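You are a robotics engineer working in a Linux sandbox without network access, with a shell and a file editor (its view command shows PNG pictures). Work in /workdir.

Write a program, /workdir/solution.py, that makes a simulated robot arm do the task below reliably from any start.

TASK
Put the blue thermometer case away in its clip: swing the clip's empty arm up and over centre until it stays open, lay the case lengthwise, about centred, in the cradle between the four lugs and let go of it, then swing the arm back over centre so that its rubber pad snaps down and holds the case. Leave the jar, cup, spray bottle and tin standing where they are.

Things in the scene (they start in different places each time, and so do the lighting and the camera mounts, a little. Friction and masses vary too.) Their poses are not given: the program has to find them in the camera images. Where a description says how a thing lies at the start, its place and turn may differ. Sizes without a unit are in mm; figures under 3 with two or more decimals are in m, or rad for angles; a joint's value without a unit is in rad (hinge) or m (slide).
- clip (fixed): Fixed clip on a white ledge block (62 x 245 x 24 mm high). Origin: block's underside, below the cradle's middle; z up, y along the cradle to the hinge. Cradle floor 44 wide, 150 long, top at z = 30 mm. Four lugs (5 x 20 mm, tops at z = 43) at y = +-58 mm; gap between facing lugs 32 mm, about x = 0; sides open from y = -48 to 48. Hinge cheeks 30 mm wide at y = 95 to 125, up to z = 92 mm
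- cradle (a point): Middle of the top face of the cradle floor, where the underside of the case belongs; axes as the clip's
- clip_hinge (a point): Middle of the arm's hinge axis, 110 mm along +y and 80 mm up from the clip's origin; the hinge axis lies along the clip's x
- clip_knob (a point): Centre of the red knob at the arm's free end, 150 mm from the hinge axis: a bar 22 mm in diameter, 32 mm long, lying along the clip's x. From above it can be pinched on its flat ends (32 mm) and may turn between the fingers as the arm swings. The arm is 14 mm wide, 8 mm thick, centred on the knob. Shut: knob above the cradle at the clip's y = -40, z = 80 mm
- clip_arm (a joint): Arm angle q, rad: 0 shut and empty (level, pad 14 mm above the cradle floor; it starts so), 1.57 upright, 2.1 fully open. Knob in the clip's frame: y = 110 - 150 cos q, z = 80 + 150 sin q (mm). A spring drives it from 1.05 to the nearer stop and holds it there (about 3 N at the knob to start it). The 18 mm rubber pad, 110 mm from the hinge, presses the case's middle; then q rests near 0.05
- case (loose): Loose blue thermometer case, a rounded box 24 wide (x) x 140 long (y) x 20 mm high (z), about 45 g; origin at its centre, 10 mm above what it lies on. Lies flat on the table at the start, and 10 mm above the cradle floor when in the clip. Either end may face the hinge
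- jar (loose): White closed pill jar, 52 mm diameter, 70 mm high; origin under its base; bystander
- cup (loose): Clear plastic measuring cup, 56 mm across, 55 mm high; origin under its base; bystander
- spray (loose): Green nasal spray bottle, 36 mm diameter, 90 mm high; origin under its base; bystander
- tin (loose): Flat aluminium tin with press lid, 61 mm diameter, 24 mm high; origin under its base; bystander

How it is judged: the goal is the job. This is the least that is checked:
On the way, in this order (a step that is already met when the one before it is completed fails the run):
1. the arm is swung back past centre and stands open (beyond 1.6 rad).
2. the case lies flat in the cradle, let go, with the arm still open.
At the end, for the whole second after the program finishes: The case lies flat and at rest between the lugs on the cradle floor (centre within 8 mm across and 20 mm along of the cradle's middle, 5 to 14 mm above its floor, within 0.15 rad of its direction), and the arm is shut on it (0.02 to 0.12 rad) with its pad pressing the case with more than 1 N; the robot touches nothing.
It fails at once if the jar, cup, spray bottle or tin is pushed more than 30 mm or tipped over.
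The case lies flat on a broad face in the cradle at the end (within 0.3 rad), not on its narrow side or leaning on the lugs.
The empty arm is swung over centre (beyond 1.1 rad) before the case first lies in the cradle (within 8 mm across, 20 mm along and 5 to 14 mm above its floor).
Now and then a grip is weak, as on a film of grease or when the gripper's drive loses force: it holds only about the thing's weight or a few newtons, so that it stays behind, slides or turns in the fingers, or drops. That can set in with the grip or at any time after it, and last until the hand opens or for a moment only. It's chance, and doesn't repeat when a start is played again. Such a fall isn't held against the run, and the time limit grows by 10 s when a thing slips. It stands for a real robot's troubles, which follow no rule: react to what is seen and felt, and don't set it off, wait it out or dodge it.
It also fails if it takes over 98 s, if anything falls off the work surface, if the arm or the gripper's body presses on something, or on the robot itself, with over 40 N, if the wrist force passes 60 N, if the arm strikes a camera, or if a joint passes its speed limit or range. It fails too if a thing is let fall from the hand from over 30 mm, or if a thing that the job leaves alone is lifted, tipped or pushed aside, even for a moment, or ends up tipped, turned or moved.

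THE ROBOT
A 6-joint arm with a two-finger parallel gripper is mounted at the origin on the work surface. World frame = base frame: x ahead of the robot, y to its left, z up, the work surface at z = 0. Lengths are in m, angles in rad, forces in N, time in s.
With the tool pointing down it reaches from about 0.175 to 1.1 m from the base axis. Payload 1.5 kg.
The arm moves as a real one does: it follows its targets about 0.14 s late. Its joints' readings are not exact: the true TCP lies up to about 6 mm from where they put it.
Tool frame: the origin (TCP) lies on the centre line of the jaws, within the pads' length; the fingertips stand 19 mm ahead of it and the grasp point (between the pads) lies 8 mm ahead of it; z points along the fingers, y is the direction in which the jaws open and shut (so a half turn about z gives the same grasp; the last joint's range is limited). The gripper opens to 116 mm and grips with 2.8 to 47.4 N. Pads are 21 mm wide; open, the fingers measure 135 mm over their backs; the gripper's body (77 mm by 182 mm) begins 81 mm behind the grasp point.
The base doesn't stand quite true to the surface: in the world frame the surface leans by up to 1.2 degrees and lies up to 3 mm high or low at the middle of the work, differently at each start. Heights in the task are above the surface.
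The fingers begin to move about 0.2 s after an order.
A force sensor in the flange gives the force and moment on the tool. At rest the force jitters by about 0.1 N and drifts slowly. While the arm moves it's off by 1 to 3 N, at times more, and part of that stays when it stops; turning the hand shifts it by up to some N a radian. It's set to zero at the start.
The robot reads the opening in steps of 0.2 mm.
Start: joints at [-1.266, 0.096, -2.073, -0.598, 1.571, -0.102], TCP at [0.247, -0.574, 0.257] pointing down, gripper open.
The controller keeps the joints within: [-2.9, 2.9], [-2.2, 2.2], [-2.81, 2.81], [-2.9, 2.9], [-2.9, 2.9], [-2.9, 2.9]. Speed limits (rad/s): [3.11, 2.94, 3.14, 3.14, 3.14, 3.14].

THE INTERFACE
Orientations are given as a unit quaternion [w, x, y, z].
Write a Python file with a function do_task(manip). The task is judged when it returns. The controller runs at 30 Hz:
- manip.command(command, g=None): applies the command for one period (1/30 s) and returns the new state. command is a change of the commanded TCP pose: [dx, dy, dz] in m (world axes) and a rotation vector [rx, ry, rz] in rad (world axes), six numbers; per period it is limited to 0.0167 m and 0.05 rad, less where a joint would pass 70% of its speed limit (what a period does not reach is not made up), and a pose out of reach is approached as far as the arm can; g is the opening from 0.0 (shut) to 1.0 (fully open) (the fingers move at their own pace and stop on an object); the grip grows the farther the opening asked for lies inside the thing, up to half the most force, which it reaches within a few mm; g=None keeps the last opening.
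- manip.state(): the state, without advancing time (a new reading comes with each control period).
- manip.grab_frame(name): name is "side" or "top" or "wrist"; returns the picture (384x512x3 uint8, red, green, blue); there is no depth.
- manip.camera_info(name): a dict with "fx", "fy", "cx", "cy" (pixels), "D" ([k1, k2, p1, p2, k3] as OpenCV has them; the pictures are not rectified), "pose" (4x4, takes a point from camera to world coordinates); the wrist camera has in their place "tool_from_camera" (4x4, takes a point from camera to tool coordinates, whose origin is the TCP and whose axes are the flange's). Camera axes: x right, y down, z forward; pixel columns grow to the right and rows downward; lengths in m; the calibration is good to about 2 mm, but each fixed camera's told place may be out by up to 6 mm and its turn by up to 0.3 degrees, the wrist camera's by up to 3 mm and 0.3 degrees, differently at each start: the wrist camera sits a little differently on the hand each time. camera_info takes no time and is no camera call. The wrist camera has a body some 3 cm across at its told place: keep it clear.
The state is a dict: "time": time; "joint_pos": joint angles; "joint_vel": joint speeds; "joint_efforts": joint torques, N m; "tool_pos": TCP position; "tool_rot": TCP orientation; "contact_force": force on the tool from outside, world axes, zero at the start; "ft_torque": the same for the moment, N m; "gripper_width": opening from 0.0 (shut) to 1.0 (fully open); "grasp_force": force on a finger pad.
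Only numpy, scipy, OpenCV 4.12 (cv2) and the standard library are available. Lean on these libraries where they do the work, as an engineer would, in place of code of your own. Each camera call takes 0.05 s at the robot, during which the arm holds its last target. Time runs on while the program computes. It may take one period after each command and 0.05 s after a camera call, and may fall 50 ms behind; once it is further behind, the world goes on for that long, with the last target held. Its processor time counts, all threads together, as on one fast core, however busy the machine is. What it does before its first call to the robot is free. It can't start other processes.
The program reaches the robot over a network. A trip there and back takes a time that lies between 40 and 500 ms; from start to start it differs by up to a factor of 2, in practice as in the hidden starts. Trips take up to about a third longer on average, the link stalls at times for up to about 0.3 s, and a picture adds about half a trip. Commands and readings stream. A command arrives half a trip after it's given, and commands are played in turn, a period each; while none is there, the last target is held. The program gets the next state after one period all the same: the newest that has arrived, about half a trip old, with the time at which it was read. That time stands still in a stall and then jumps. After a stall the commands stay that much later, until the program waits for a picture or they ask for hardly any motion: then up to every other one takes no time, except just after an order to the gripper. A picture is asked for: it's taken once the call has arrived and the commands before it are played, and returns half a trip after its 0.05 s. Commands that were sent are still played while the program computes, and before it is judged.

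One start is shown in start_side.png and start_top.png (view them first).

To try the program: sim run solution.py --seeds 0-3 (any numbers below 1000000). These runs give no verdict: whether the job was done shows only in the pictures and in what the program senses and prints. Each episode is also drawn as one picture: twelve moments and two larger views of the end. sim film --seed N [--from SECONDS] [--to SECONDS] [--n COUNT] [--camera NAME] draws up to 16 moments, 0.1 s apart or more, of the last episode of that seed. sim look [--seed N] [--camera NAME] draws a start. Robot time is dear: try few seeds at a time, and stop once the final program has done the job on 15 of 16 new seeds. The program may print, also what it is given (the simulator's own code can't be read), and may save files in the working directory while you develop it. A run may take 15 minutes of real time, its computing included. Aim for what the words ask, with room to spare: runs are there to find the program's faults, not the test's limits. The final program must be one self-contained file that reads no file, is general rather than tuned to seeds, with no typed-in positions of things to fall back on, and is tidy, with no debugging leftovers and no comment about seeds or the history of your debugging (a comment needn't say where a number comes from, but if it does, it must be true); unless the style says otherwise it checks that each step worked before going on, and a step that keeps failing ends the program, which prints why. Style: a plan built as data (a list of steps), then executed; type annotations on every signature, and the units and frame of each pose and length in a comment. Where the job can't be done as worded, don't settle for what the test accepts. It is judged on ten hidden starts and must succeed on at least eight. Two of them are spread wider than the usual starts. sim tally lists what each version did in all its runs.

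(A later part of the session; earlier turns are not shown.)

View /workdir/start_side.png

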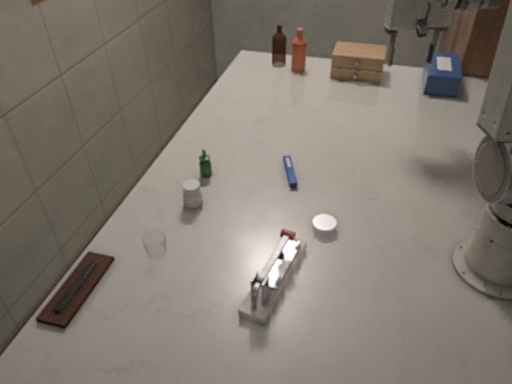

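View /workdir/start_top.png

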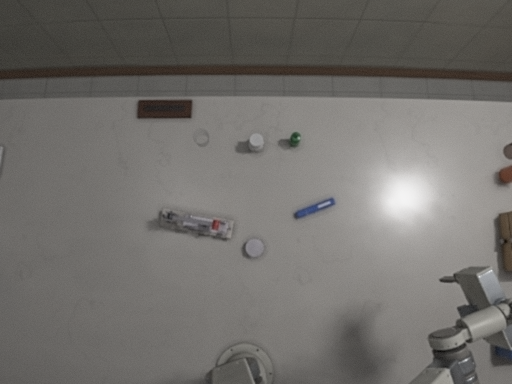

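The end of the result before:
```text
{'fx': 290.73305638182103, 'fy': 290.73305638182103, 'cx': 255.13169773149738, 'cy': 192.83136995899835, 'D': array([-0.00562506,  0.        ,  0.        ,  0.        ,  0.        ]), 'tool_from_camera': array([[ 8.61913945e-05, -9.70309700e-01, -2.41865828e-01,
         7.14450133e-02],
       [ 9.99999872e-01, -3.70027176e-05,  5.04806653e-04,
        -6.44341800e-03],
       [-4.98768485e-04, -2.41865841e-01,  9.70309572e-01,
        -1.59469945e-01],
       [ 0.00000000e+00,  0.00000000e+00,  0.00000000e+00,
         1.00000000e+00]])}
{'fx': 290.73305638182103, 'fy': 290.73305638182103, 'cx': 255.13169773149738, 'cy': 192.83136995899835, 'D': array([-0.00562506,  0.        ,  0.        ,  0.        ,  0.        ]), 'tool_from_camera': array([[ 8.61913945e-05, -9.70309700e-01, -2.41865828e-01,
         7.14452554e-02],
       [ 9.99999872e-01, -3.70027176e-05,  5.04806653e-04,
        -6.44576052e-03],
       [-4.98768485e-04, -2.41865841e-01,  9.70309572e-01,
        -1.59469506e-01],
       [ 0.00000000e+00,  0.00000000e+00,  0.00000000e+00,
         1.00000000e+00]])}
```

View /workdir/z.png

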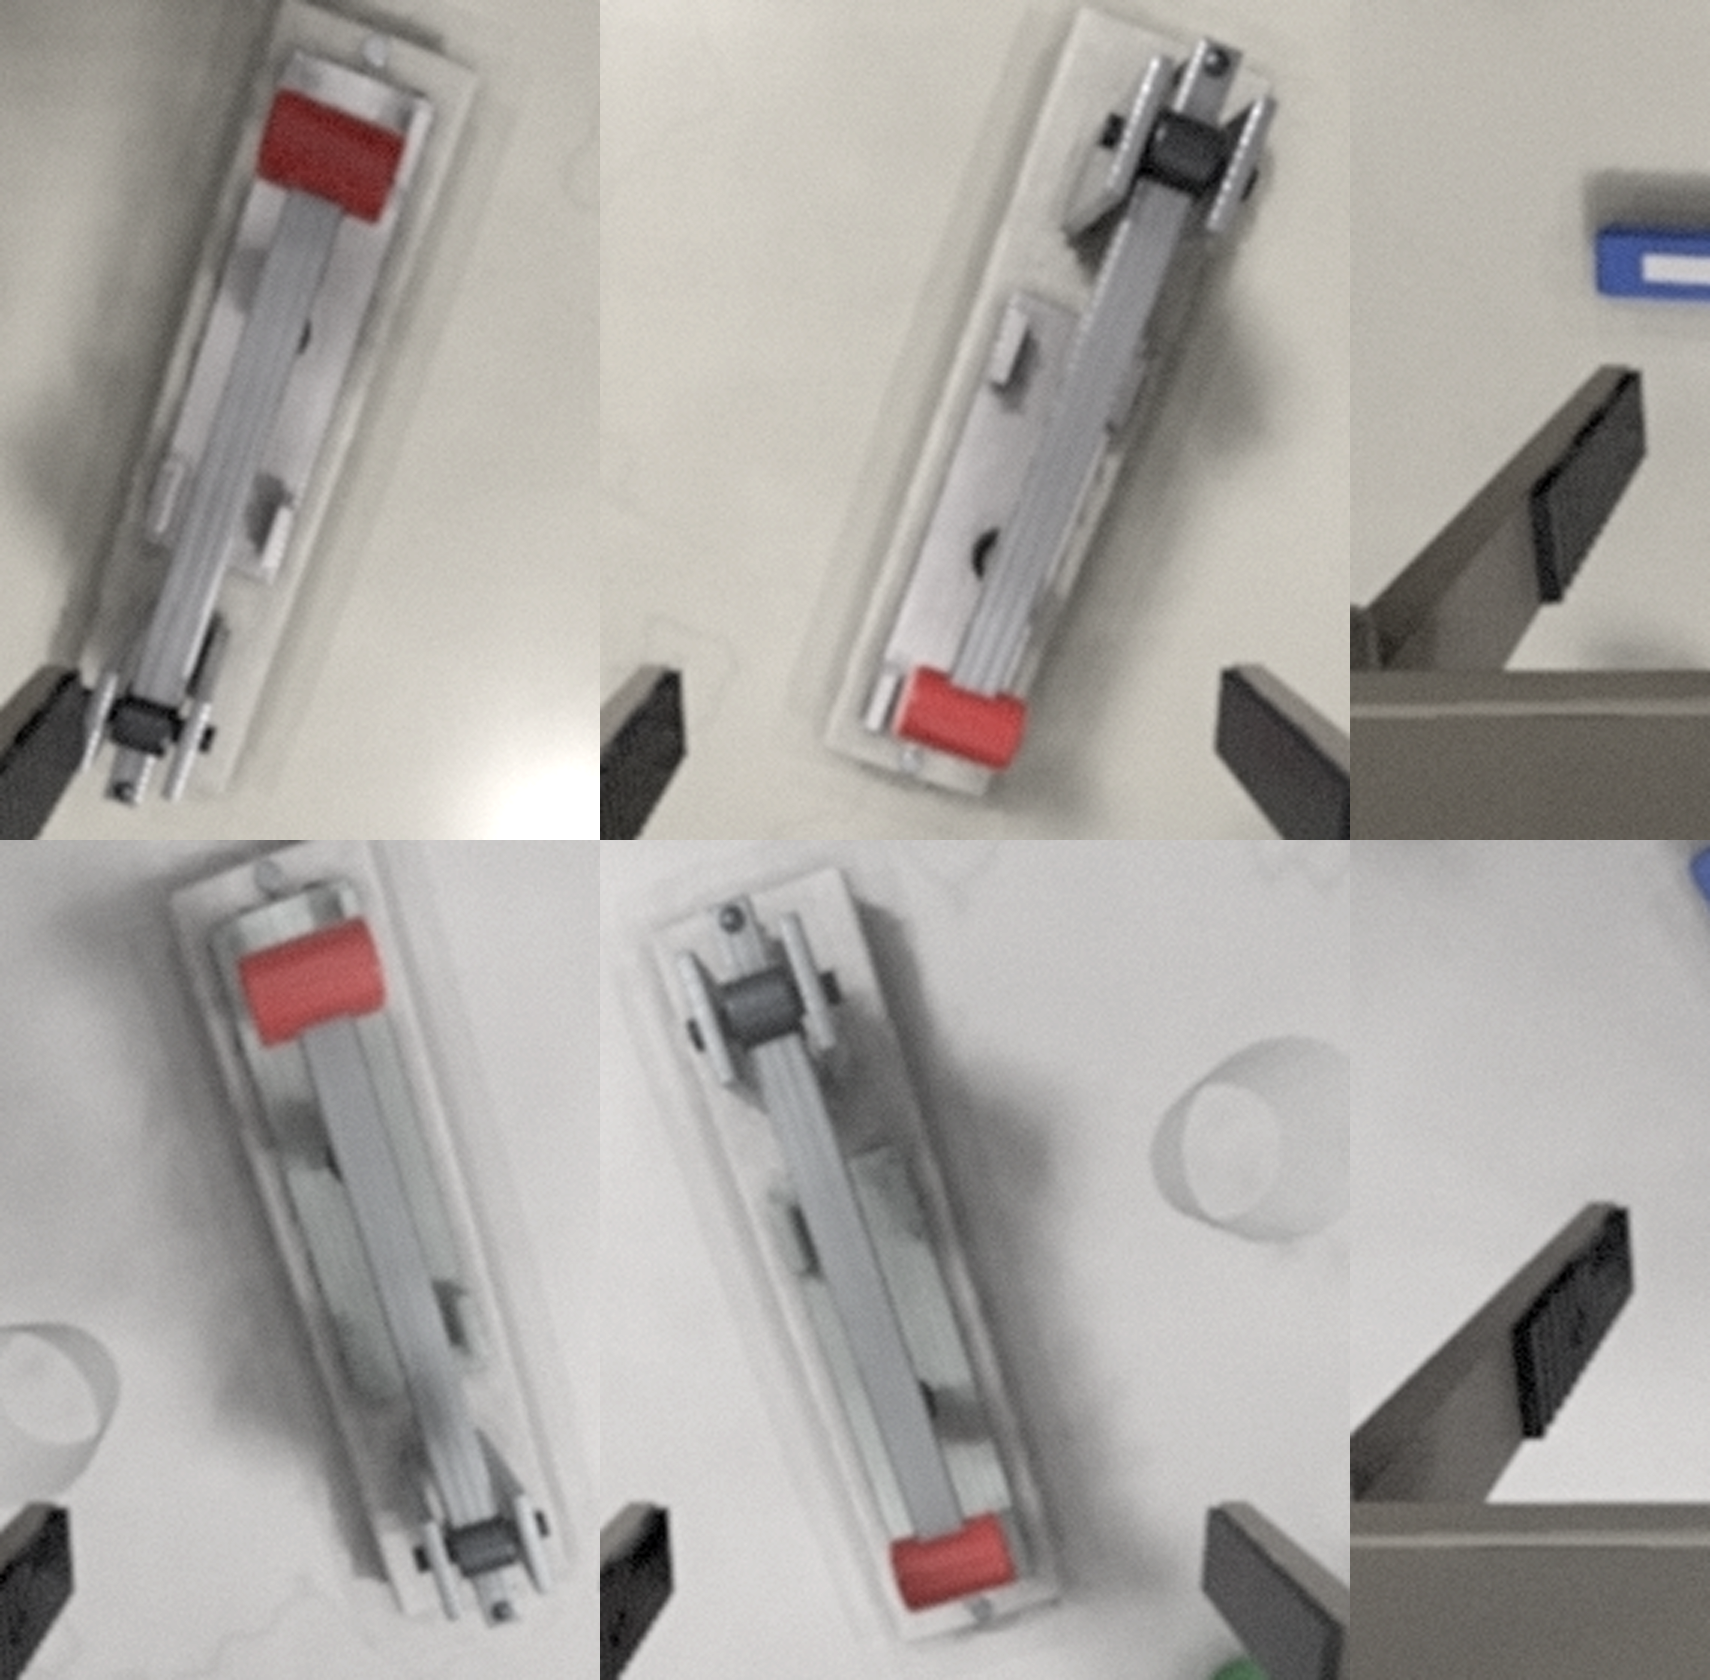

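```bash
cd /workdir; cat > off1.py <<'E'
import pickle,glob,cv2,numpy as np
from scipy.spatial.transform import Rotation as R
from scipy.optimize import least_squares
from scipy.ndimage import map_coordinates
np.set_printoptions(precision=4,suppress=True,linewidth=150)
def proj(ci,T,P):
    c=(P-T[:3,3])@T[:3,:3]; n=c[...,:2]/c[...,2:]; n=n*(1+ci['D'][0]*(n**2).sum(-1,keepdims=True))
    return n*[ci['fx'],ci['fy']]+[ci['cx'],ci['cy']]
def tool(s):
    T=np.eye(4);T[:3,:3]=R.from_quat(s['tool_rot'],scalar_first=True).as_matrix();T[:3,3]=s['tool_pos'];return T
a=np.linspace(0,2*np.pi,32,endpoint=False); D=np.c_[np.cos(a),np.sin(a)]
K=np.array([[x,.011*c,.011*s] for x in(-.016,.016) for c,s in D])
for f in sorted(glob.glob('data/p*.pkl')):
    d=pickle.load(open(f,'rb')); ci=d['info']['wrist']; X=ci['tool_from_camera']
    obs=[]
    for im,s in d['views'][1:]:
        g=im.astype(np.float32); r=g[...,0]-(g[...,1]+g[...,2])/2; r-=np.median(r)
        lvl=np.median(r[r>.5*r.max()])
        up=cv2.resize(r,None,fx=4,fy=4,interpolation=cv2.INTER_LINEAR)
        c=max(cv2.findContours((up>lvl*.5).astype(np.uint8),0,1)[0],key=cv2.contourArea)[:,0]/4-3/8
        obs.append((tool(s),(c@D.T).max(0)))
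    def res(p,obs):
        Y=X.copy();Y[:3,3]+=p[5:8]
        P=R.from_euler('z',p[3]).apply(K)+p[:3]
        return np.r_[np.concatenate([(proj(ci,T@Y,P)@D.T).max(0)+p[4]-h for T,h in obs]),p[5:8]/[.003,.003,.0001]]
    p0=np.r_[d['views'][2][1]['tool_pos']-[0,.05,.07],0,0,0,0,0]
    for sel in ([0,1,2,3,4],[0,1,2],[0,2],[1,2]):
        o=least_squares(res,p0,args=([obs[i] for i in sel],),x_scale=[.001]*3+[.02,1]+[.001]*3);print(sel,o.x,np.std(o.fun))
        if len(sel)==3: p=o.x
    for im,s in d['views'][2:]:
        g=cv2.cvtColor(im,cv2.COLOR_RGB2GRAY).astype(np.float32)
        xs,ys=np.meshgrid(np.arange(-.036,.036,.0005),np.arange(.02,.13,.001))
        sc=[];A=p[3]+np.radians(np.arange(-8,8,.1))
        for y in A:
            P=R.from_euler('z',y).apply(np.c_[xs.ravel(),ys.ravel(),np.full(xs.size,-.02)])+p[:3]
            uv=proj(ci,tool(s)@X,P); im2=map_coordinates(g,uv.T[::-1],order=1).reshape(xs.shape)
            sc.append((np.diff(im2.mean(0))**2).sum())
        print('yaw',A[np.argmax(sc)],end=' ')
    print()
    print(proj(ci,X,np.array([[x,y,.019] for y in(-.058,.058) for x in(.0105,-.0105)])))
    g=cv2.cvtColor(d['views'][0][0],cv2.COLOR_RGB2GRAY)
    print(g[218:258:2,168:182]);print(g[218:258:2,348:364])
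E
python3 off1.py
```

```text
[0, 1, 2, 3, 4] [ 0.5637 -0.066   0.0879 -0.3508 -2.7615  0.0026 -0.0012 -0.    ] 0.8879721329939799
[0, 1, 2] [ 0.5626 -0.0634  0.0878 -0.3461 -2.88   -0.0001 -0.     -0.    ] 0.8959640325276421
[0, 2] [ 0.5627 -0.0635  0.0878 -0.3472 -2.9294 -0.0001 -0.     -0.    ] 0.9318200793500458
[1, 2] [ 0.5629 -0.0633  0.0882 -0.3439 -2.8947 -0.0001 -0.     -0.    ] 0.8555860420500547
yaw -0.33739059178234637 yaw -0.3321546040263634 yaw -0.3426265795383293 yaw -0.33564526253035204 
[[175.2447 217.5343]
 [177.3554 247.5628]
 [354.6045 217.5142]
 [351.9722 247.5276]]
[[124 124 121 121 124 121 120 125 124 121 122 120 120 122]
 [120 118 119 120 120 122 121 124 123 121 123 121 124 120]
 [ 80  76  76  77  86  98 107 108 110 114 124 121 124 122]
 [ 62  54  47  40  32  37  39  44  67  94 120 123 120 123]
 [ 55  40  20  17   7  20  16  34  56  95 118 125 122 122]
 [ 41  20   3  15  20  35  38  36  57  94 117 123 122 122]
 [ 28  20  11  29  38  42  39  39  56  90 113 124 124 124]
 [ 25  24  32  44  41  41  43  43  56  81 110 121 121 123]
 [ 28  39  45  46  46  40  41  40  51  78 108 120 123 122]
 [ 37  41  45  40  40  39  41  41  49  77 101 117 122 124]
 [ 39  43  39  38  39  37  42  38  39  64  97 119 123 122]
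 [ 43  41  40  42  44  43  34  42  35  57  90 113 119 122]
 [ 40  43  44  42  34  35  35  34  35  52  90 113 120 120]
 [ 41  44  41  44  47  42  48  41  38  53  82 110 118 122]
 [ 39  43  44  44  46  48  46  43  42  51  82 108 116 118]
 [ 44  46  43  46  47  43  47  38  46  48  83 106 117 120]
 [ 44  46  46  43  40  43  35  40  39  46  73 102 118 119]
 [ 43  37  39  37  39  46  39  41  44  67  91 110 119 118]
 [ 48  42  38  42  42  37  36  50  66  98 119 122 120 119]
 [ 43  40  42  41  38  39  53  74 103 113 121 121 121 120]]
[[125 127 121 124 126 124 124 125 124 124 127 124 124 125 120 120]
 [126 123 123 125 123 125 124 126 124 125 127 124 120 119 113 112]
 [121 122 124 122 121 123 124 122 117 101  96  91  81  63  58  63]
 [122 122 122 125 123 127 125 121 100  62  37  18  17  19  17  27]
 [123 125 123 124 126 128 124 119  95  60  36  37  20  19  13  12]
 [124 123 125 122 126 126 125 116  94  61  39  38  44  35  28  20]
 [124 125 126 124 124 126 120 111  83  56  43  44  39  43  37  36]
 [122 121 124 124 125 127 124 104  76  54  37  45  36  42  41  40]
 [123 123 128 126 128 129 123 103  71  45  44  44  45  47  39  48]
 [124 124 124 125 126 126 122  97  67  49  40  49  48  43  42  43]
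 [127 127 125 127 129 129 119 100  66  44  40  46  44  46  47  45]
 [127 126 128 128 128 129 118  97  56  44  45  44  45  46  39  44]
 [125 126 128 127 129 129 111  83  54  39  43  46  50  42  44  45]
 [126 126 125 128 127 125 109  72  48  45  43  47  46  44  47  43]
 [126 127 127 127 128 125 105  69  50  42  43  43  49  45  42  44]
 [131 128 129 129 130 123 104  65  44  42  46  37  42  41  43  45]
 [130 132 131 132 131 128 112  80  52  41  40  49  39  45  39  40]
 [133 132 131 131 132 131 126 109  88  62  47  44  38  42  43  42]
 [131 132 131 129 134 135 134 129 121 103  77  53  38  43  38  44]
 [132 134 131 134 134 132 134 133 135 127 114  94  66  45  41  42]]
[0, 1, 2, 3, 4] [ 0.6394  0.083   0.083   0.2966 -2.5079  0.0022  0.0017 -0.    ] 0.7993214143875883
[0, 1, 2] [ 0.6413  0.0851  0.0828  0.2909 -2.4453  0.     -0.     -0.    ] 0.8234482020187169
[0, 2] [ 0.6413  0.0853  0.0829  0.2958 -2.4676  0.     -0.     -0.    ] 0.7885018843623345
[1, 2] [ 0.6412  0.085   0.0815  0.287  -2.4566  0.      0.      0.    ] 0.8061786624970804
yaw 0.3187793180352601 yaw 0.3222699765392487 yaw 0.31528865953127144 yaw 0.3170339887832658 
[[175.2482 217.5349]
 [177.3588 247.5635]
 [354.6083 217.5148]
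 [351.9759 247.5282]]
[[128 127 130 128 127 129 128 128 128 130 130 129 129 128]
 [116 120 124 126 128 129 127 127 127 128 128 129 128 126]
 [ 62  76  82  83  97 116 126 130 131 127 127 128 128 127]
 [ 15  12  18  30  69 105 124 131 130 129 130 128 127 127]
 [ 11  15  21  26  61 102 129 130 130 128 129 128 126 127]
 [ 26  17  15  25  54  99 125 131 133 129 130 128 128 127]
 [ 20  26  14  25  48  93 122 132 131 129 129 127 127 127]
 [ 17  26  14  22  45  87 121 131 131 129 129 129 128 125]
 [ 17  19  17  28  48  84 117 129 131 130 130 128 128 126]
 [ 20  25  25  31  45  77 111 127 133 132 131 130 128 128]
 [ 25  30  31  32  37  71 104 127 130 130 129 129 129 127]
 [ 31  30  33  22  30  61 100 125 133 128 129 128 128 128]
 [ 36  34  25  22  32  56  96 124 131 130 131 128 126 129]
 [ 34  29  31  34  31  53  97 123 135 130 130 130 128 132]
 [ 37  33  36  32  38  52  92 119 129 131 132 132 128 130]
 [ 39  41  41  42  41  53  86 119 131 132 133 130 133 131]
 [ 46  50  42  37  42  59  93 123 132 132 130 129 133 131]
 [ 46  42  37  45  63  96 121 132 135 133 132 130 130 132]
 [ 39  39  43  67 101 121 132 136 133 135 134 132 131 131]
 [ 38  52  77 107 128 136 136 134 132 132 133 131 132 133]]
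[[117 118 117 116 117 117 117 116 117 117 118 118 118 114 117 119]
 [120 114 115 116 116 117 114 111 107  96  93  93  95  94  93  96]
 [118 118 118 115 102  89  77  76  68  56  55  63  68  72  68  69]
 [118 118 118 103  84  58  49  40  46  41  47  53  60  67  72  71]
 [118 122 117 103  77  52  52  51  47  47  40  39  47  54  60  68]
 [119 119 116 103  72  50  55  53  49  49  52  37  41  38  42  53]
 [120 117 116  96  72  54  53  57  53  56  53  54  42  41  40  43]
 [118 119 114  92  66  54  53  55  53  58  54  55  57  55  46  44]
 [116 118 110  92  67  54  54  57  55  56  55  58  57  55  55  53]
 [118 118 106  85  62  56  50  54  57  56  57  57  56  54  56  53]
 [118 114 100  77  58  52  52  59  53  59  55  58  58  52  54  58]
 [119 118 102  76  58  55  53  56  58  56  57  58  56  56  57  58]
 [120 116 101  70  57  55  52  56  57  56  55  58  59  55  51  60]
 [124 114  98  67  56  51  56  56  54  55  58  58  54  58  53  54]
 [121 115  94  65  50  55  59  56  54  54  56  54  53  59  57  57]
 [121 111  87  66  48  50  52  54  54  56  57  54  54  56  57  55]
 [124 119 103  76  56  47  52  53  54  57  53  54  58  56  56  54]
 [124 130 123 110  87  64  57  53  56  52  55  54  54  52  54  56]
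 [125 127 127 124 121 101  80  62  51  51  53  54  60  56  57  50]
 [124 124 126 127 128 125 112  92  67  53  51  54  54  57  56  52]]
```

```bash
cd /workdir; cat >> off1.py <<'E'
    T=[]
    for im,s in d['views'][1:]:
        uv=proj(ci,tool(s)@X,R.from_euler('z',p[3]).apply(K)+p[:3]); c=uv.mean(0).astype(int)-35; c=np.maximum(c,0)
        g=im.astype(np.float32); r=g[...,0]-(g[...,1]+g[...,2])/2
        col=[]
        for src in (im[...,::-1],cv2.cvtColor(np.clip(r*2,0,255).astype(np.uint8),cv2.COLOR_GRAY2BGR)):
            t=cv2.resize(src[c[1]:c[1]+70,c[0]:c[0]+70],None,fx=5,fy=5,interpolation=cv2.INTER_NEAREST)
            cv2.polylines(t,[cv2.convexHull(((uv-c+.5)*5).astype(np.int32))],True,(0,255,0),1);col.append(t)
        T.append(np.vstack(col))
    cv2.imwrite('z%s.png'%f[6],np.hstack(T))
E
python3 off1.py >/dev/null
```

View /workdir/z0.png

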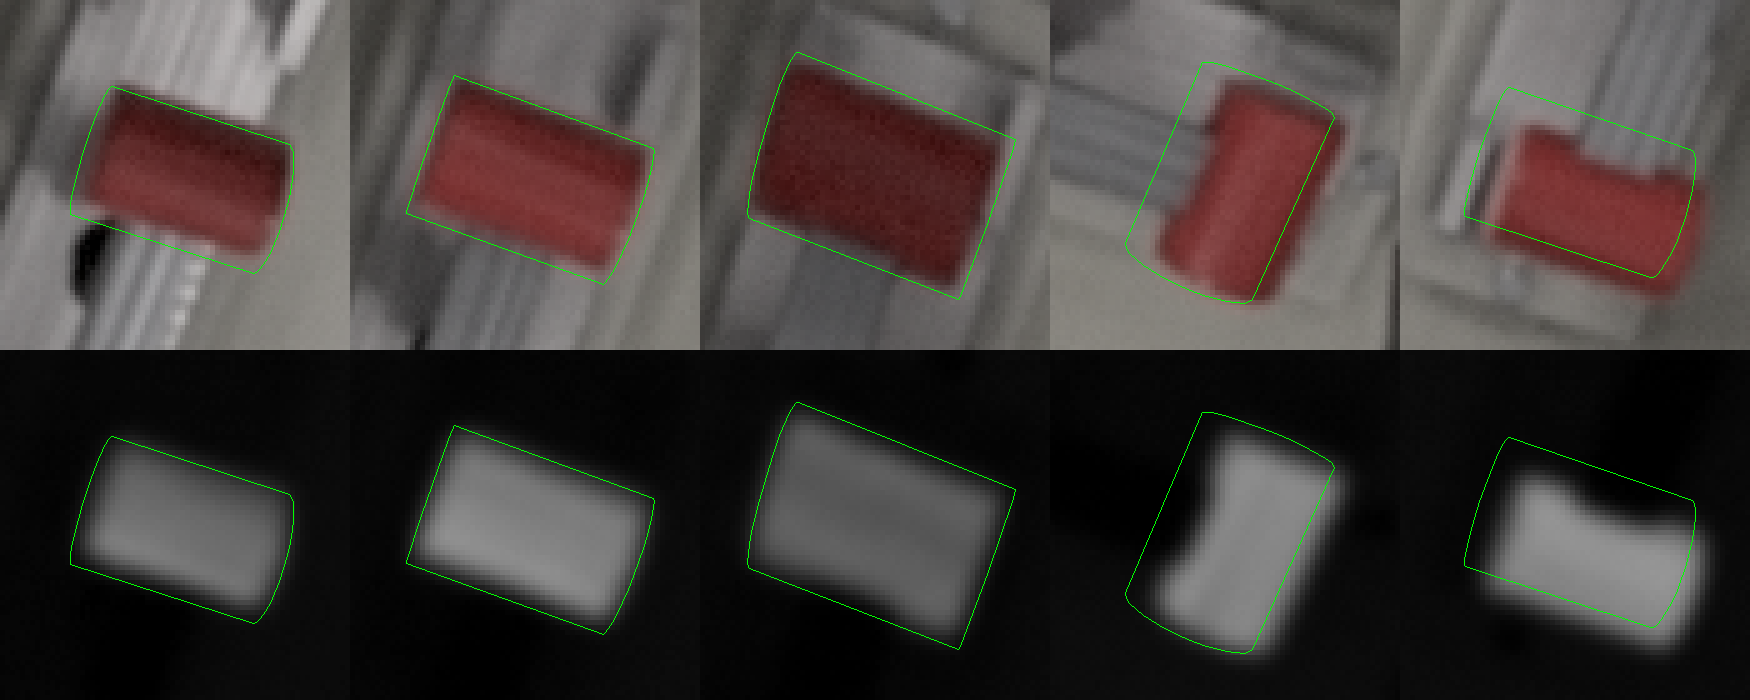

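```bash
cd /workdir; cat > solution.py <<'E'
"""Put the thermometer case away in its over-centre clip.

Units: m, rad, N, s; image coordinates are pixels (column, row).
Frames:
  world  the robot's base frame.
  tool   origin at the TCP, z along the fingers, y the way the jaws open.
  clip   origin under the cradle's middle, y towards the hinge, z up.
  case   origin at its centre, x along its length.
A pose is [x, y, z, heading, pitch, roll] in the world frame (m; rad, turns about z, then the
new y, then the new x). For the hand it is the TCP: zero pitch and roll point the fingers
straight down, and the heading is that of the tool's x axis, where the wrist camera sits.
"""
from __future__ import annotations

from dataclasses import dataclass, field
from itertools import product
from typing import Any, Callable, Sequence

import cv2
import numpy as np
from numpy.typing import ArrayLike
from scipy.ndimage import map_coordinates
from scipy.optimize import least_squares
from scipy.spatial.transform import Rotation

Array = np.ndarray

# The clip (m, clip frame; arm angles in rad).
HINGE = np.array([0.0, 0.110, 0.080])
ARM_LENGTH = 0.150
CRADLE_FLOOR = 0.030
LUG_TOP = 0.043
KNOB_LENGTH = 0.032
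Q_SHUT, Q_ON_CASE, Q_OPEN = 0.0, 0.05, 2.1
CLIP_BOXES = np.array(  # (centre, half sizes): block, floor, cheeks, open arm, lugs
    [[(0, 0.020, 0.012), (0.031, 0.123, 0.012)], [(0, 0, 0.027), (0.022, 0.075, 0.003)],
     [(0, 0.110, 0.058), (0.020, 0.015, 0.034)], [(0, 0.155, 0.150), (0.016, 0.045, 0.070)]]
    + [[(x, y, 0.0365), (0.0025, 0.010, 0.0065)] for x in (-0.0185, 0.0185) for y in (-0.058, 0.058)])

# The case (m, case frame).
CASE_LENGTH, CASE_WIDTH, CASE_HEIGHT = 0.140, 0.024, 0.020

# The hand (m, tool frame).
FULL_GAP = 0.116
FINGERTIP = 0.019
PAD_HALF_WIDTH = 0.0105
FINGER_THICKNESS = 0.0095
BODY_HALF_SIZES = (0.0385, 0.091)
BODY_START = -0.073

# Motion.
PERIOD = 1 / 30                 # s
FAST, SLOW, CREEP = 0.40, 0.07, 0.016   # peak TCP speeds, m/s
TURN_SPEED = 1.3                # peak, rad/s
WRIST_RANGE = 2.75              # usable travel of the last joint each way, rad
CLEAR_HEIGHT = 0.145            # m: TCP above the surface, clear of bystanders and the shut clip
OVER_ARM_HEIGHT = 0.270         # m: TCP above the surface, clear of the open arm too
CASE_GRIP_DEPTH = 0.012         # m: case centre ahead of the TCP, along the tool's z
KNOB_GRIP_DEPTH = 0.005         # m: knob centre ahead of the TCP, along the tool's z
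TRIES = 4                       # failures of one step that end the program


class StepFailed(Exception):
    """A step did not have its effect; the message says what was seen or felt."""


def require(condition: Any, why: str) -> None:
    """Fail the current step unless the condition holds."""
    if not condition:
        raise StepFailed(why)


# ---------------------------------------------------------------------------- geometry

def make_pose(position: ArrayLike, heading: float, pitch: float = 0.0) -> Array:
    """Pose from a position (m, world) and angles (rad)."""
    return np.r_[position, heading, pitch, 0.0]


def turn_of(pose: Array) -> Rotation:
    """Orientation of a pose in the world frame."""
    return Rotation.from_euler("ZYX", pose[3:])


def to_world(pose: Array, points: ArrayLike) -> Array:
    """Points (m) from the frame that has this pose to the world frame."""
    return turn_of(pose).apply(points) + pose[:3]


def to_local(pose: Array, points: ArrayLike) -> Array:
    """Points (m) from the world frame to the frame that has this pose."""
    return turn_of(pose).apply(np.asarray(points) - pose[:3], inverse=True)


def raised(pose: Array, height: float) -> Array:
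    """The pose moved up by height (m, world z)."""
    return pose + [0, 0, height, 0, 0, 0]


def wrap(angle: float, span: float = 2 * np.pi) -> float:
    """The angle (rad) brought within half a span of zero."""
    return (angle + span / 2) % span - span / 2


def knob_centre(q: float) -> Array:
    """Knob centre (m, clip frame) at arm angle q (rad)."""
    return HINGE + ARM_LENGTH * np.array([0.0, -np.cos(q), np.sin(q)])


def circle(count: int) -> Array:
    """Evenly spread unit vectors in a plane."""
    angles = np.linspace(0, 2 * np.pi, count, endpoint=False)
    return np.c_[np.cos(angles), np.sin(angles)]


def rounded_box(sizes: ArrayLike, radius: float) -> Array:
    """Points (m, box frame) whose convex hull is a box with rounded edges."""
    normals = [np.array(n) / np.linalg.norm(n) for n in product((0, 1), repeat=3) if any(n)]
    corner = np.asarray(sizes) / 2 - radius + radius * np.array(normals)
    return np.vstack([corner * signs for signs in product((-1, 1), repeat=3)])


# Points whose convex hulls are the knob (m, about its centre, clip axes) and the case (m, case frame).
KNOB_SHAPE = np.array([(side * x, *(radius * spoke)) for side in (-1, 1) for spoke in circle(20)
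                       for x, radius in ((0.016, 0.009), (0.014, 0.011))])
CASE_SHAPE = rounded_box((CASE_LENGTH, CASE_WIDTH, CASE_HEIGHT), 0.004)
DIRECTIONS = circle(32)         # image directions along which outlines are compared


# ---------------------------------------------------------------------------- vision

@dataclass(frozen=True)
class Colour:
    """A paint: its hue and tolerance (degrees), and RGB weights that measure how much a pixel has."""
    hue: float
    tolerance: float
    weights: tuple[float, float, float]


RED = Colour(0.0, 13.0, (1.0, -0.5, -0.5))
BLUE = Colour(226.0, 25.0, (-0.7, -0.3, 1.0))


@dataclass
class View:
    """A picture and the camera that took it."""
    image: Array                # RGB
    info: dict[str, Any]        # as camera_info gives it
    placement: Array            # 4x4, camera to world (m)

    def __post_init__(self) -> None:
        self.matrix = np.array([[self.info["fx"], 0, self.info["cx"]],
                                [0, self.info["fy"], self.info["cy"]], [0, 0, 1]])
        self.grey = cv2.cvtColor(self.image, cv2.COLOR_RGB2GRAY).astype(np.float32)

    def project(self, points: Array) -> Array:
        """Pixels of points (m, world)."""
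        seen = (points.reshape(-1, 3) - self.placement[:3, 3]) @ self.placement[:3, :3]
        pixels, _ = cv2.projectPoints(seen, np.zeros(3), np.zeros(3), self.matrix, self.info["D"])
        return pixels.reshape(*points.shape[:-1], 2)

    def on_plane(self, pixels: Array, height: float) -> Array:
        """Points (m, world) at which the pixels' rays reach world z = height."""
        flat = cv2.undistortPoints(pixels.reshape(-1, 1, 2).astype(float), self.matrix, self.info["D"])
        rays = np.c_[flat[:, 0], np.ones(len(flat))] @ self.placement[:3, :3].T
        origin = self.placement[:3, 3]
        return origin + rays * (height - origin[2]) / rays[:, 2:]

    def brightness(self, pixels: Array) -> Array:
        """Grey levels at fractional pixels."""
        return map_coordinates(self.grey, [pixels[..., 1], pixels[..., 0]], order=1, mode="nearest")

    def blobs(self, colour: Colour) -> list[Array]:
        """Convex outlines (pixels, to a quarter pixel) of the patches that have this colour."""
        rgb = self.image.astype(np.float32)
        tint = np.median(rgb[::8, ::8], axis=(0, 1))
        rgb *= tint.mean() / tint
        hue, saturation, _ = cv2.split(cv2.cvtColor(rgb, cv2.COLOR_RGB2HSV))
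        amount = rgb @ np.float32(colour.weights)
        mask = (np.abs(wrap(hue - colour.hue, 360)) < colour.tolerance) & (saturation > 0.2) & (amount > 14)
        mask = cv2.morphologyEx(mask.astype(np.uint8), cv2.MORPH_CLOSE, np.ones((3, 3), np.uint8))
        count, labels, stats, _ = cv2.connectedComponentsWithStats(mask)
        outlines = []
        for label in range(1, count):
            left, top, width, height, area = stats[label]
            if area < 10:
                continue
            corner = np.maximum([left - 2, top - 2], 0)
            window = np.s_[corner[1]:top + height + 2, corner[0]:left + width + 2]
            inside = labels[window] == label
            patch = amount[window] * cv2.dilate(inside.astype(np.uint8), np.ones((5, 5), np.uint8))
            fine = cv2.resize(patch, None, fx=4, fy=4) > 0.45 * np.median(patch[inside])
            hull = cv2.convexHull(cv2.findNonZero(fine.astype(np.uint8)))
            outlines.append((hull[:, 0] + 0.5) / 4 - 0.5 + corner)
        return outlines

    def outline_near(self, colour: Colour, points: Array, margin: float) -> Array | None:
        """Joint outline (pixels) of the colour's patches within margin (pixels) of a shape (m, world)."""
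        expected = cv2.convexHull(self.project(points).astype(np.float32))
        near = [blob for blob in self.blobs(colour)
                if cv2.pointPolygonTest(expected, tuple(blob.mean(axis=0)), True) > -margin]
        if not near or hull_area(np.vstack(near)) < 0.3 * cv2.contourArea(expected):
            return None
        return np.vstack(near)


def hull_area(pixels: Array) -> float:
    """Area (square pixels) of the pixels' convex hull."""
    return cv2.contourArea(cv2.convexHull(pixels.astype(np.float32)))


def extents(pixels: Array) -> Array:
    """How far (pixels) an outline reaches in each of the DIRECTIONS."""
    return (pixels @ DIRECTIONS.T).max(axis=0)


@dataclass
class Sighting:
    """The outline (pixels) of a thing in one view."""
    view: View
    outline: Array

    def misfit(self, points: Array, swell: float) -> Array:
        """How far (pixels) a shape (m, world), grown by swell (pixels), sticks out of the outline."""
        return extents(self.view.project(points)) + swell - extents(self.outline)


def fit_pose(sightings: Sequence[Sighting], shape: Array, guess: Array,
             leeway: ArrayLike) -> tuple[Array, float]:
    """Pose that fits a shape (m, own frame) to its outlines, and the mean misfit (pixels).

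    leeway says how far each of the six pose values may be from the guess (m, rad); zero fixes it.
    """
    def residuals(values: Array) -> Array:
        points = to_world(guess + values[:6] * leeway, shape)
        return np.concatenate([s.misfit(points, values[6]) for s in sightings] + [values])

    fit = least_squares(residuals, np.zeros(7), x_scale="jac", loss="soft_l1", ftol=1e-4, max_nfev=30)
    return guess + fit.x[:6] * leeway, float(np.abs(fit.fun[:-7]).mean())


def search(top: View, side: View, colour: Colour, shape: Array, height: float) -> Array | None:
    """Rough pose of a shape (m, own frame, long in x) whose centre is near world z = height (m).

    Each patch of the colour seen from the top is tried; the one whose outline fits best wins.
    The side view is added where it shows the patch too.
    """
    best, least = None, 2.5
    for blob in top.blobs(colour):
        footprint = top.on_plane(blob, height)[:, :2].astype(np.float32)
        centre, sizes, degrees = cv2.minAreaRect(footprint)
        if not 0.6 < max(sizes) / np.ptp(shape[:, 0]) < 1.5:
            continue
        guess = make_pose([*centre, height], np.radians(degrees + 90 * (sizes[1] > sizes[0])))
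        outline = side.outline_near(colour, to_world(guess, shape), 15)
        sightings = [Sighting(top, blob)] + ([] if outline is None else [Sighting(side, outline)])
        pose, misfit = fit_pose(sightings, shape, guess, [0.01, 0.01, 0.004, 0.3, 0, 0])
        misfit += 1.0 * (outline is None)
        if misfit < least:
            best, least = pose, misfit
    return best


def line_strength(view: View, knob: Array, heading: float, step: float) -> float:
    """How strongly straight edges run from the shut knob (m, world) towards the hinge.

    heading (rad) is the one tried for the clip; step (m) is the spacing of the samples across it.
    """
    across, along = np.meshgrid(np.arange(-0.036, 0.036, step), np.linspace(0.025, 0.14, 32))
    grid = np.c_[across.ravel(), along.ravel(), np.full(across.size, -0.025)]
    strip = view.brightness(view.project(to_world(make_pose(knob, heading), grid)))
    return float(np.sum(np.diff(strip.reshape(across.shape).mean(axis=0)) ** 2))


def clutter(view: View, knob: Array, heading: float) -> float:
    """Contrast where the hinge would be, were the clip with this knob (m, world) at heading (rad)."""
    grid = np.array(list(product(np.linspace(-0.018, 0.018, 11), np.linspace(0.03, 0.17, 36), [-0.01])))
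    strip = view.brightness(view.project(to_world(make_pose(knob, heading), grid))).reshape(11, 36)
    return float(np.sqrt(np.hypot(*np.gradient(strip))).mean())


def wrist_mount(view: View, gap: float) -> Array:
    """Correct the wrist camera's place from the edges of the pads, which are gap (m) apart.

    The view's placement is taken as camera to tool; the corrected one is returned (4x4, m).
    """
    edges = []                  # (points, a point inside the finger for each), m, tool frame
    for y in (-gap / 2, gap / 2):
        tip = np.linspace((-0.007, y, FINGERTIP), (0.007, y, FINGERTIP), 10)
        flank = np.linspace((-PAD_HALF_WIDTH, y, FINGERTIP - 0.004), (-PAD_HALF_WIDTH, y, -0.008), 10)
        edges += [(tip, tip - [0, 0, 0.005]), (flank, flank + [0.005, 0, 0])]
    offsets = np.arange(-9, 9, 0.25)
    found = []                  # (points, image normal, where along that normal the edge is seen)
    for points, inner in edges:
        pixels = view.project(points)
        along = pixels[-1] - pixels[0]
        normal = np.array([-along[1], along[0]]) / np.linalg.norm(along)
        normal *= np.sign(normal @ (pixels - view.project(inner)).mean(axis=0))
        profile = view.brightness(pixels[:, None] + offsets[:, None] * normal).mean(axis=0)
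        rise = np.maximum(np.gradient(profile), 0)
        weights = np.maximum(rise - rise.max() / 2, 0)
        require(rise.max() > 1.5, "the fingers do not show in the wrist picture")
        found.append((points, normal, (pixels @ normal).mean() + np.average(offsets, weights=weights)))

    def residuals(shift: Array) -> Array:
        return np.r_[[(view.project(p - shift) @ n).mean() - seen for p, n, seen in found], shift * 60]

    placement = view.placement.copy()
    placement[:3, 3] += least_squares(residuals, np.zeros(3), x_scale=0.001).x
    require(np.linalg.norm(placement - view.placement) < 0.007, "the fingers are not where they should be")
    return placement


# ---------------------------------------------------------------------------- the robot

FINGERS_DOWN = Rotation.from_euler("x", np.pi)


class Robot:
    """Moves, grips and pictures on top of the 30 Hz interface."""

    def __init__(self, manip: Any) -> None:
        self.manip = manip
        self.state = manip.state()
        self.mount = manip.camera_info("wrist")["tool_from_camera"]    # 4x4, camera to tool (m)
        self.target = self.pose()                                      # pose last commanded
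        self.forces = [self.state["contact_force"]]                    # recent readings (N, world)

    def tool_turn(self) -> Rotation:
        """Measured orientation of the tool frame in the world frame."""
        return Rotation.from_quat(self.state["tool_rot"], scalar_first=True)

    def pose(self) -> Array:
        """Measured pose; the heading is counted the way the joints have turned, so it never wraps."""
        angles = (self.tool_turn() * FINGERS_DOWN).as_euler("ZYX")
        wound = self.state["joint_pos"][0] - self.state["joint_pos"][5]
        angles[0] = wound + wrap(angles[0] - wound)
        return np.r_[self.state["tool_pos"], angles]

    def gap(self) -> float:
        """Distance (m) between the pads."""
        return self.state["gripper_width"] * FULL_GAP

    def force(self, readings: int = 3) -> Array:
        """Force on the tool (N, world), averaged over the last readings."""
        return np.mean(self.forces[-readings:], axis=0)

    def send(self, pose: Array, gap: float | None = None) -> None:
        """Command a nearby pose, and an opening (m) if given, for one period."""
        change = np.r_[pose[:3] - self.target[:3], (turn_of(pose) * turn_of(self.target).inv()).as_rotvec()]
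        self.state = self.manip.command(change, None if gap is None else gap / FULL_GAP)
        self.target = pose
        self.forces = self.forces[-9:] + [self.state["contact_force"]]

    def wait(self, seconds: float, gap: float | None = None) -> None:
        """Hold the pose until the readings are that much newer."""
        end = self.state["time"] + seconds
        while self.state["time"] < end:
            self.send(self.target, gap)

    def settle(self) -> None:
        """Hold the pose until the readings show the arm at rest there."""
        self.wait(0.2)
        for _ in range(45):
            if (np.abs(self.state["joint_vel"]).max() < 0.012
                    and np.linalg.norm(self.pose()[:3] - self.target[:3]) < 0.004):
                return
            self.send(self.target)

    def move(self, goal: Array, speed: float = FAST, gap: float | None = None) -> None:
        """Go straight to a pose, starting and stopping softly."""
        start = self.target
        distance = np.linalg.norm(goal[:3] - start[:3])
        seconds = max(1.5 * distance / speed, 1.5 * np.linalg.norm(goal[3:] - start[3:]) / TURN_SPEED,
                      2.0 * np.sqrt(distance))
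        for share in eased(seconds):
            self.send(start + share * (goal - start), gap)

    def arrive(self) -> None:
        """Come to rest in free space and count further moves from where the arm really is."""
        self.settle()
        self.target = self.pose()

    def feel_to(self, goal: Array, speed: float, limit: float) -> bool:
        """Go straight to a pose from rest; stop and return False if over limit (N) pushes up."""
        start, zero = self.target, self.force(5)
        count = int(np.linalg.norm(goal[:3] - start[:3]) / speed / PERIOD) + 1
        for share in np.minimum(np.arange(1, count + 9) / count, 1):
            self.send(start + share * (goal - start))
            if self.force(2)[2] - zero[2] > limit:
                self.move(np.r_[self.pose()[:3], self.target[3:]])
                return False
        return True

    def set_gap(self, gap: float) -> None:
        """Ask for an opening (m) and wait until the fingers get there or stop on something."""
        self.wait(0.45, gap)
        for _ in range(15):
            before = self.gap()
            self.wait(0.12)
            if abs(self.gap() - before) < 0.0005 and (abs(before - gap) < 0.001 or self.squeezing()):
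                return

    def squeezing(self) -> bool:
        """Whether the pads press on something."""
        return self.state["grasp_force"] > 0.5

    def look(self, camera: str = "wrist") -> View:
        """Take a picture; for the wrist camera the arm must be at rest."""
        image, info = self.manip.grab_frame(camera), self.manip.camera_info(camera)
        self.state = self.manip.state()
        if camera != "wrist":
            return View(image, info, info["pose"])
        tool = np.eye(4)
        tool[:3, :3], tool[:3, 3] = self.tool_turn().as_matrix(), self.state["tool_pos"]
        return View(image, info, tool @ self.mount)


def eased(seconds: float) -> Array:
    """Shares of a motion, one per period, that start and end at zero speed."""
    time = np.linspace(0, 1, int(seconds / PERIOD) + 2)[1:]
    return time * time * (3 - 2 * time)


def jaw_heading(position: Array, heading: float, wanted: float) -> float:
    """Of the headings (rad) a half turn apart, the one nearest to wanted that the wrist can reach.

    position (m, world) is where the hand will be.
    """
    bearing = np.arctan2(position[1], position[0])
    options = [heading + turns * np.pi for turns in range(-4, 5)]
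    return min((h for h in options if abs(bearing - h) < WRIST_RANGE), key=lambda h: abs(wrap(h - wanted)))


# ---------------------------------------------------------------------------- the job

@dataclass
class Job:
    """The robot and what has been found out so far."""
    robot: Robot
    clip: Array = field(default_factory=lambda: np.zeros(6))    # pose of the clip frame
    case: Array = field(default_factory=lambda: np.zeros(6))    # pose of the case frame
    knob: Array = field(default_factory=lambda: np.zeros(3))    # knob centre as last seen (m, world)
    grip_shift: float = 0.0     # m: held case's centre from the TCP, along the tool's x
    grip_outline: Array | None = None                           # the held case in the wrist picture

    def over_clip(self, point: ArrayLike) -> Array:
        """Hand pose with the TCP at a point (m, clip frame) and the jaws across the clip."""
        position, heading = to_world(self.clip, point), self.clip[3] - np.pi / 2
        return make_pose(position, jaw_heading(self.clip[:3], heading, heading))

    def travel(self, goal: Array, gap: float | None = None) -> None:
        """Go to a pose by a way that clears everything on the table, and come to rest."""
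        here = self.robot.target
        past_hinge = max(to_local(self.clip, [here[:3], goal[:3]])[:, 1]) > 0.065
        floor = self.clip[2] + (OVER_ARM_HEIGHT if past_hinge else CLEAR_HEIGHT)
        if here[2] < floor - 0.01:
            self.robot.move(raised(here, floor - here[2]))
        self.robot.move(raised(goal, max(floor - goal[2], 0)), gap=gap)
        if goal[2] < floor:
            self.robot.move(goal)
        self.robot.arrive()

    def sight(self, pose: Array, colour: Colour, points: Array, name: str) -> Sighting:
        """From a hand pose, with the fingers open, outline a thing expected at points (m, world)."""
        self.travel(pose, FULL_GAP)
        view = self.robot.look()
        outline = view.outline_near(colour, points, 30)
        require(outline is not None, f"the wrist camera does not see the {name} where it was expected")
        return Sighting(view, outline)


def calibrate_wrist(job: Job) -> None:
    """Find where the wrist camera sits on the hand."""
    robot = job.robot
    view = robot.look()
    robot.mount = wrist_mount(View(view.image, view.info, robot.mount), robot.gap())


def find_clip(job: Job) -> None:
    """Find the clip roughly with the fixed cameras, then closely with the wrist camera."""
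    robot = job.robot
    top, side = robot.look("top"), robot.look("side")
    knob = search(top, side, RED, KNOB_SHAPE, knob_centre(Q_SHUT)[2])
    require(knob is not None, "the fixed cameras do not see the red knob")
    knob[3] = max(np.radians(np.arange(-180, 180, 4)), key=lambda h: clutter(top, knob[:3], h))
    job.clip = make_pose(to_world(knob, -knob_centre(Q_SHUT)), knob[3])

    sightings = [job.sight(job.over_clip((0, y, CLEAR_HEIGHT)), RED, to_world(knob, KNOB_SHAPE), "knob")
                 for y in (-0.06, 0.05)]
    knob, _ = fit_pose(sightings, KNOB_SHAPE, knob, [0.02, 0.02, 0.02, 0.1, 0, 0])
    for reach, spacing in ((0.24, 0.02), (0.02, 0.002)):
        headings = knob[3] + np.linspace(-reach, reach, round(2 * reach / spacing) + 1)
        knob[3] = max(headings, key=lambda h: line_strength(sightings[-1].view, knob[:3], h, 0.001))
    knob, misfit = fit_pose(sightings, KNOB_SHAPE, knob, [0.02, 0.02, 0.02, 0, 0, 0])
    require(misfit < 1.5, f"the red patch does not fit the knob ({misfit:.1f} pixels off)")
    job.knob = knob[:3]
    job.clip = make_pose(to_world(knob, -knob_centre(Q_SHUT)), knob[3])


def swing_arm(job: Job, start: float, end: float) -> None:
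    """Pinch the knob at arm angle start, lead it to end (rad) and let the spring finish."""
    robot = job.robot
    sink = np.array([0, 0, KNOB_GRIP_DEPTH])
    path_shift = to_local(job.clip, job.knob) - knob_centre(start) + sink   # m, clip frame
    pinch = job.over_clip(knob_centre(start) + path_shift)
    job.travel(raised(pinch, 0.045), KNOB_LENGTH + 0.022)
    robot.set_gap(KNOB_LENGTH + 0.022)
    if robot.feel_to(pinch, SLOW, 8.0):
        zero = robot.force(5)
        robot.set_gap(KNOB_LENGTH - 0.002)
        lost = 0
        for share in eased(4.0):
            q = start + share * (end - start)
            push = turn_of(job.clip).apply(robot.force() - zero, inverse=True)
            for axis in (np.array([1.0, 0, 0]), (knob_centre(q) - HINGE) / ARM_LENGTH):
                excess = push @ axis - np.clip(push @ axis, -2.5, 2.5)
                path_shift += axis * np.clip(0.0003 * excess, -0.006, 0.006) * PERIOD
            robot.send(job.over_clip(knob_centre(q) + path_shift))
            lost = lost + 1 if robot.gap() < KNOB_LENGTH - 0.0015 and not robot.squeezing() else 0
            if lost > 5:
                break
        robot.settle()
    robot.set_gap(KNOB_LENGTH + 0.022)


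def see_arm(job: Job) -> float:
    """Find the knob with the wrist camera and return the arm's angle (rad)."""
    guesses = [Q_OPEN, Q_SHUT]
    if to_local(job.clip, job.robot.target[:3])[1] < 0.065:
        guesses.reverse()
    for q in guesses:
        guess = make_pose(to_world(job.clip, knob_centre(q)), job.clip[3])
        shifts, height = ((-0.035, 0.035), OVER_ARM_HEIGHT) if q == Q_OPEN else ((-0.02, 0.09), CLEAR_HEIGHT)
        try:
            sightings = [job.sight(job.over_clip((0, knob_centre(q)[1] + y, height)), RED,
                                   to_world(guess, KNOB_SHAPE), "knob") for y in reversed(shifts)]
        except StepFailed:
            continue
        knob, misfit = fit_pose(sightings, KNOB_SHAPE, guess, [0.01, 0.01, 0.01, 0, 0, 0])
        if misfit < 2.0:
            job.knob = knob[:3]
            _, y, z = to_local(job.clip, job.knob) - HINGE
            return float(np.arctan2(z, -y))
    raise StepFailed("the knob is at neither end of its swing")


def check_open(job: Job) -> None:
    """The arm stands open by itself."""
    q = see_arm(job)
    require(q > Q_OPEN - 0.15, f"the arm stands at {q:.2f} rad, not open")


def measure_case(job: Job, guess: Array) -> None:
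    """Fit the case's pose to two wrist pictures taken along it, starting from a rough pose."""
    heading = jaw_heading(guess[:3], guess[3], job.over_clip((0, 0, 0))[3])
    guess = make_pose(guess[:3], heading)
    above = make_pose([*guess[:2], job.clip[2] + CLEAR_HEIGHT], heading)
    sightings = [job.sight(make_pose(to_world(above, (x, 0, 0)), heading), BLUE,
                           to_world(guess, CASE_SHAPE), "case") for x in (-0.055, 0.03)]
    job.case, misfit = fit_pose(sightings, CASE_SHAPE, guess, [0.03, 0.03, 0.02, 0.3, 0.1, 0])
    require(misfit < 2.5, f"the blue patch does not fit the case ({misfit:.1f} pixels off)")


def find_case(job: Job) -> None:
    """Find the case roughly with the fixed cameras, then closely with the wrist camera."""
    robot = job.robot
    aside = job.over_clip((0, 0, 0))
    for bearing in (None, 0.9):
        if bearing is not None:
            spot = Rotation.from_euler("z", bearing).apply([*job.clip[:2] * 0.8, OVER_ARM_HEIGHT + 0.05])
            job.travel(make_pose(spot, jaw_heading(spot, aside[3] + bearing, aside[3] + bearing)))
        guess = search(robot.look("top"), robot.look("side"), BLUE, CASE_SHAPE, job.clip[2] + CASE_HEIGHT / 2)
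        if guess is not None:
            return measure_case(job, guess)
    raise StepFailed("the fixed cameras do not see the case")


def hand_clears_clip(job: Job, pose: Array, gap: float) -> bool:
    """Whether the hand at this pose and opening (m) is clear of the clip with its arm open."""
    fingers = [(x, side * y, z) for x in (-PAD_HALF_WIDTH, 0, PAD_HALF_WIDTH) for side in (-1, 1)
               for y in np.linspace(CASE_WIDTH / 2, gap / 2 + FINGER_THICKNESS, 6)
               for z in np.linspace(BODY_START, FINGERTIP, 6)]
    body = [(x * BODY_HALF_SIZES[0], y * BODY_HALF_SIZES[1], z) for x in np.linspace(-1, 1, 4)
            for y in np.linspace(-1, 1, 9) for z in (BODY_START, BODY_START - 0.05)]
    points = to_local(job.clip, to_world(pose, FINGERS_DOWN.apply(fingers + body)))
    return not (np.abs(points[:, None] - CLIP_BOXES[:, 0]) < CLIP_BOXES[:, 1] + 0.001).all(axis=2).any()


def pick_case(job: Job) -> None:
    """Grip the case across its width, as near its middle as the clip allows, and lift it."""
    robot = job.robot
    case = make_pose(job.case[:3], job.case[3], job.case[4] if abs(job.case[4]) > 0.06 else 0.0)
    grips = [(make_pose(to_world(case, (-shift, 0, CASE_GRIP_DEPTH + lift)), *case[3:5]), shift, gap)
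             for lift in (0, 0.006) for shift in (0, 0.015, -0.015, 0.03, -0.03) for gap in (0.046, 0.034)]
    free = [(pose, shift, gap) for pose, shift, gap in grips if hand_clears_clip(job, pose, gap)]
    require(free, "the case lies too close to the clip for the fingers")
    pose, job.grip_shift, gap = free[0]
    job.travel(make_pose([*pose[:2], robot.target[2]], *pose[3:5]), gap)
    robot.move(raised(pose, 0.035))
    robot.arrive()
    robot.set_gap(gap)
    require(robot.feel_to(pose, SLOW / 2, 6.0), "the fingers met something on the way down to the case")
    robot.set_gap(CASE_HEIGHT - 0.008)
    require(robot.squeezing() and abs(robot.gap() - CASE_WIDTH) < 0.002,
            f"the jaws stopped at {robot.gap() * 1000:.1f} mm, not across the case's width")
    job.grip_outline = held_outline(robot)
    robot.move(raised(pose, 0.02), SLOW)


def held_outline(robot: Robot) -> Array:
    """Outline (pixels) of the blue that the wrist camera sees."""
    blobs = robot.look().blobs(BLUE)
    require(blobs, "the case is not to be seen in the hand")
    return np.vstack(blobs)


def check_held(job: Job) -> None:
    """The case is still between the pads."""
    require(job.robot.squeezing() and job.robot.gap() > CASE_HEIGHT - 0.002, "the case slipped from the hand")


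def seat_pose(job: Job) -> Array:
    """Hand pose at which the held case rests on the middle of the cradle floor."""
    seat = job.over_clip((0, 0, CRADLE_FLOOR + CASE_HEIGHT / 2 + CASE_GRIP_DEPTH))
    return make_pose(to_world(seat, (-job.grip_shift, 0, 0)), seat[3])


def carry_case(job: Job) -> None:
    """Bring the case above the cradle."""
    seat = seat_pose(job)
    job.travel(raised(seat, job.clip[2] + CLEAR_HEIGHT - seat[2]))


def lay_case(job: Job) -> None:
    """Lower the case between the lugs until the floor is felt, and let go."""
    robot = job.robot
    seat = seat_pose(job)
    moved = np.abs(extents(held_outline(robot)) - extents(job.grip_outline)).max()
    print("moved", moved)
    robot.move(raised(seat, LUG_TOP - CRADLE_FLOOR + 0.006), 2 * SLOW)
    robot.arrive()
    robot.feel_to(raised(seat, -0.004), CREEP, 2.5)
    robot.set_gap(0.044)


def check_seated(job: Job) -> None:
    """The case lies flat on the cradle floor, between the lugs and about centred."""
    measure_case(job, job.over_clip((0, 0, CRADLE_FLOOR + CASE_HEIGHT / 2)))
    x, y, z = to_local(job.clip, job.case[:3]) - [0, 0, CRADLE_FLOOR + CASE_HEIGHT / 2]
    skew = wrap(job.case[3] - job.clip[3] - np.pi / 2, np.pi)
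    print("seated", x, y, z, skew, job.case[4])
    require(abs(x) < 0.006 and abs(y) < 0.012 and abs(z) < 0.0045 and abs(skew) < 0.08 and abs(job.case[4]) < 0.08,
            f"the case is off its seat by {x * 1000:.0f} mm across, {y * 1000:.0f} mm along, "
            f"{z * 1000:.0f} mm up and {skew:.2f} rad")


def check_shut(job: Job) -> None:
    """The arm rests on the case."""
    q = see_arm(job)
    print("q", q)
    require(abs(q - Q_ON_CASE) < 0.04, f"the arm stands at {q:.2f} rad, not on the case")


Action = Callable[[Job], None]


@dataclass(frozen=True)
class Step:
    """One step of the plan. Its action and check raise StepFailed; the plan then resumes at retry_from."""
    name: str
    action: Action
    check: Action | None = None     # None where the action checks itself
    retry_from: str | None = None   # None repeats this step


PLAN = [
    Step("calibrate the wrist camera", calibrate_wrist),
    Step("find the clip", find_clip),
    Step("swing the arm open", lambda job: swing_arm(job, Q_SHUT, Q_OPEN - 0.08), check_open),
    Step("find the case", find_case),
    Step("pick up the case", pick_case, check_held, "find the case"),
    Step("carry the case", carry_case, check_held, "find the case"),
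    Step("lay the case in the cradle", lay_case, check_seated, "find the case"),
    Step("swing the arm shut", lambda job: swing_arm(job, Q_OPEN, Q_ON_CASE + 0.1), check_shut),
]


def do_task(manip: Any) -> None:
    """Execute the plan."""
    job = Job(Robot(manip))
    names = [step.name for step in PLAN]
    failures = dict.fromkeys(names, 0)
    index = 0
    while index < len(PLAN):
        step = PLAN[index]
        try:
            step.action(job)
            if step.check:
                step.check(job)
        except StepFailed as why:
            failures[step.name] += 1
            print(f"{job.robot.state['time']:5.1f} s  failed: {step.name}: {why}")
            if failures[step.name] == TRIES:
                print(f"Giving up: '{step.name}' failed {TRIES} times; the last time, {why}.")
                return
            index = names.index(step.retry_from or step.name)
        else:
            print(f"{job.robot.state['time']:5.1f} s  done: {step.name}")
            index += 1
E
cat > off2.py <<'E'
import pickle,glob,cv2,numpy as np,time
import solution as S
np.set_printoptions(precision=4,suppress=True,linewidth=150)
ds=[pickle.load(open(f,'rb')) for f in sorted(glob.glob('data/p*.pkl'))]
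for d in ds:
    ci=d['info']['wrist']
    for im,s in d['views'][:3]:
        print((S.wrist_mount(S.View(im,ci,ci['tool_from_camera']),.116*s['gripper_width'])-ci['tool_from_camera'])[:3,3])
I=ds[0]['info']
rd=lambda i:cv2.imread(f'pics/look_{i}.png')[...,::-1].copy()
def t(top,side):
    t0=time.process_time()
    k=S.search(top,side,S.RED,S.KNOB_SHAPE,.08); c=S.search(top,side,S.BLUE,S.CASE_SHAPE,.01)
    h=max(np.radians(np.arange(-180, 180, 4)), key=lambda h: S.clutter(top, k[:3], h))
    print(k[:4],c[:4],round(np.degrees(h)),time.process_time()-t0)
for d in ds: t(*[S.View(d[n],d['info'][n],d['info'][n]['pose']) for n in('top','side')])
for i in range(12): t(S.View(rd(10+i),I['top'],I['top']['pose']),S.View(rd(1+i%8),I['side'],I['side']['pose']))
E
python3 off2.py
```

```text
[ 0.0009 -0.0011  0.002 ]
[ 0.0008 -0.0011  0.002 ]
[ 0.0008 -0.0012  0.0019]
[0.0005 0.0018 0.0016]
[0.0005 0.0017 0.0016]
[0.0004 0.0017 0.0016]
[ 0.5605 -0.0645  0.0768  2.7693] [ 0.5275 -0.2975  0.0023  3.0833] -20 0.08301550199999996
[0.632  0.0897 0.0843 0.2933] [ 0.4843 -0.3352  0.0163  2.1083] 16 0.08047375899999998
[ 0.5605 -0.0645  0.0768  2.7103] [ 0.5276 -0.2975  0.0022  3.0845] -20 0.07919205500000004
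Traceback (most recent call last):
  File "/workdir/off2.py", line 17, in <module>
    for i in range(12): t(S.View(rd(10+i),I['top'],I['top']['pose']),S.View(rd(1+i%8),I['side'],I['side']['pose']))
                        ~^^^^^^^^^^^^^^^^^^^^^^^^^^^^^^^^^^^^^^^^^^^^^^^^^^^^^^^^^^^^^^^^^^^^^^^^^^^^^^^^^^^^^^^^^^
  File "/workdir/off2.py", line 15, in t
    print(k[:4],c[:4],round(np.degrees(h)),time.process_time()-t0)
                ~^^^^
TypeError: 'NoneType' object is not subscriptable
```

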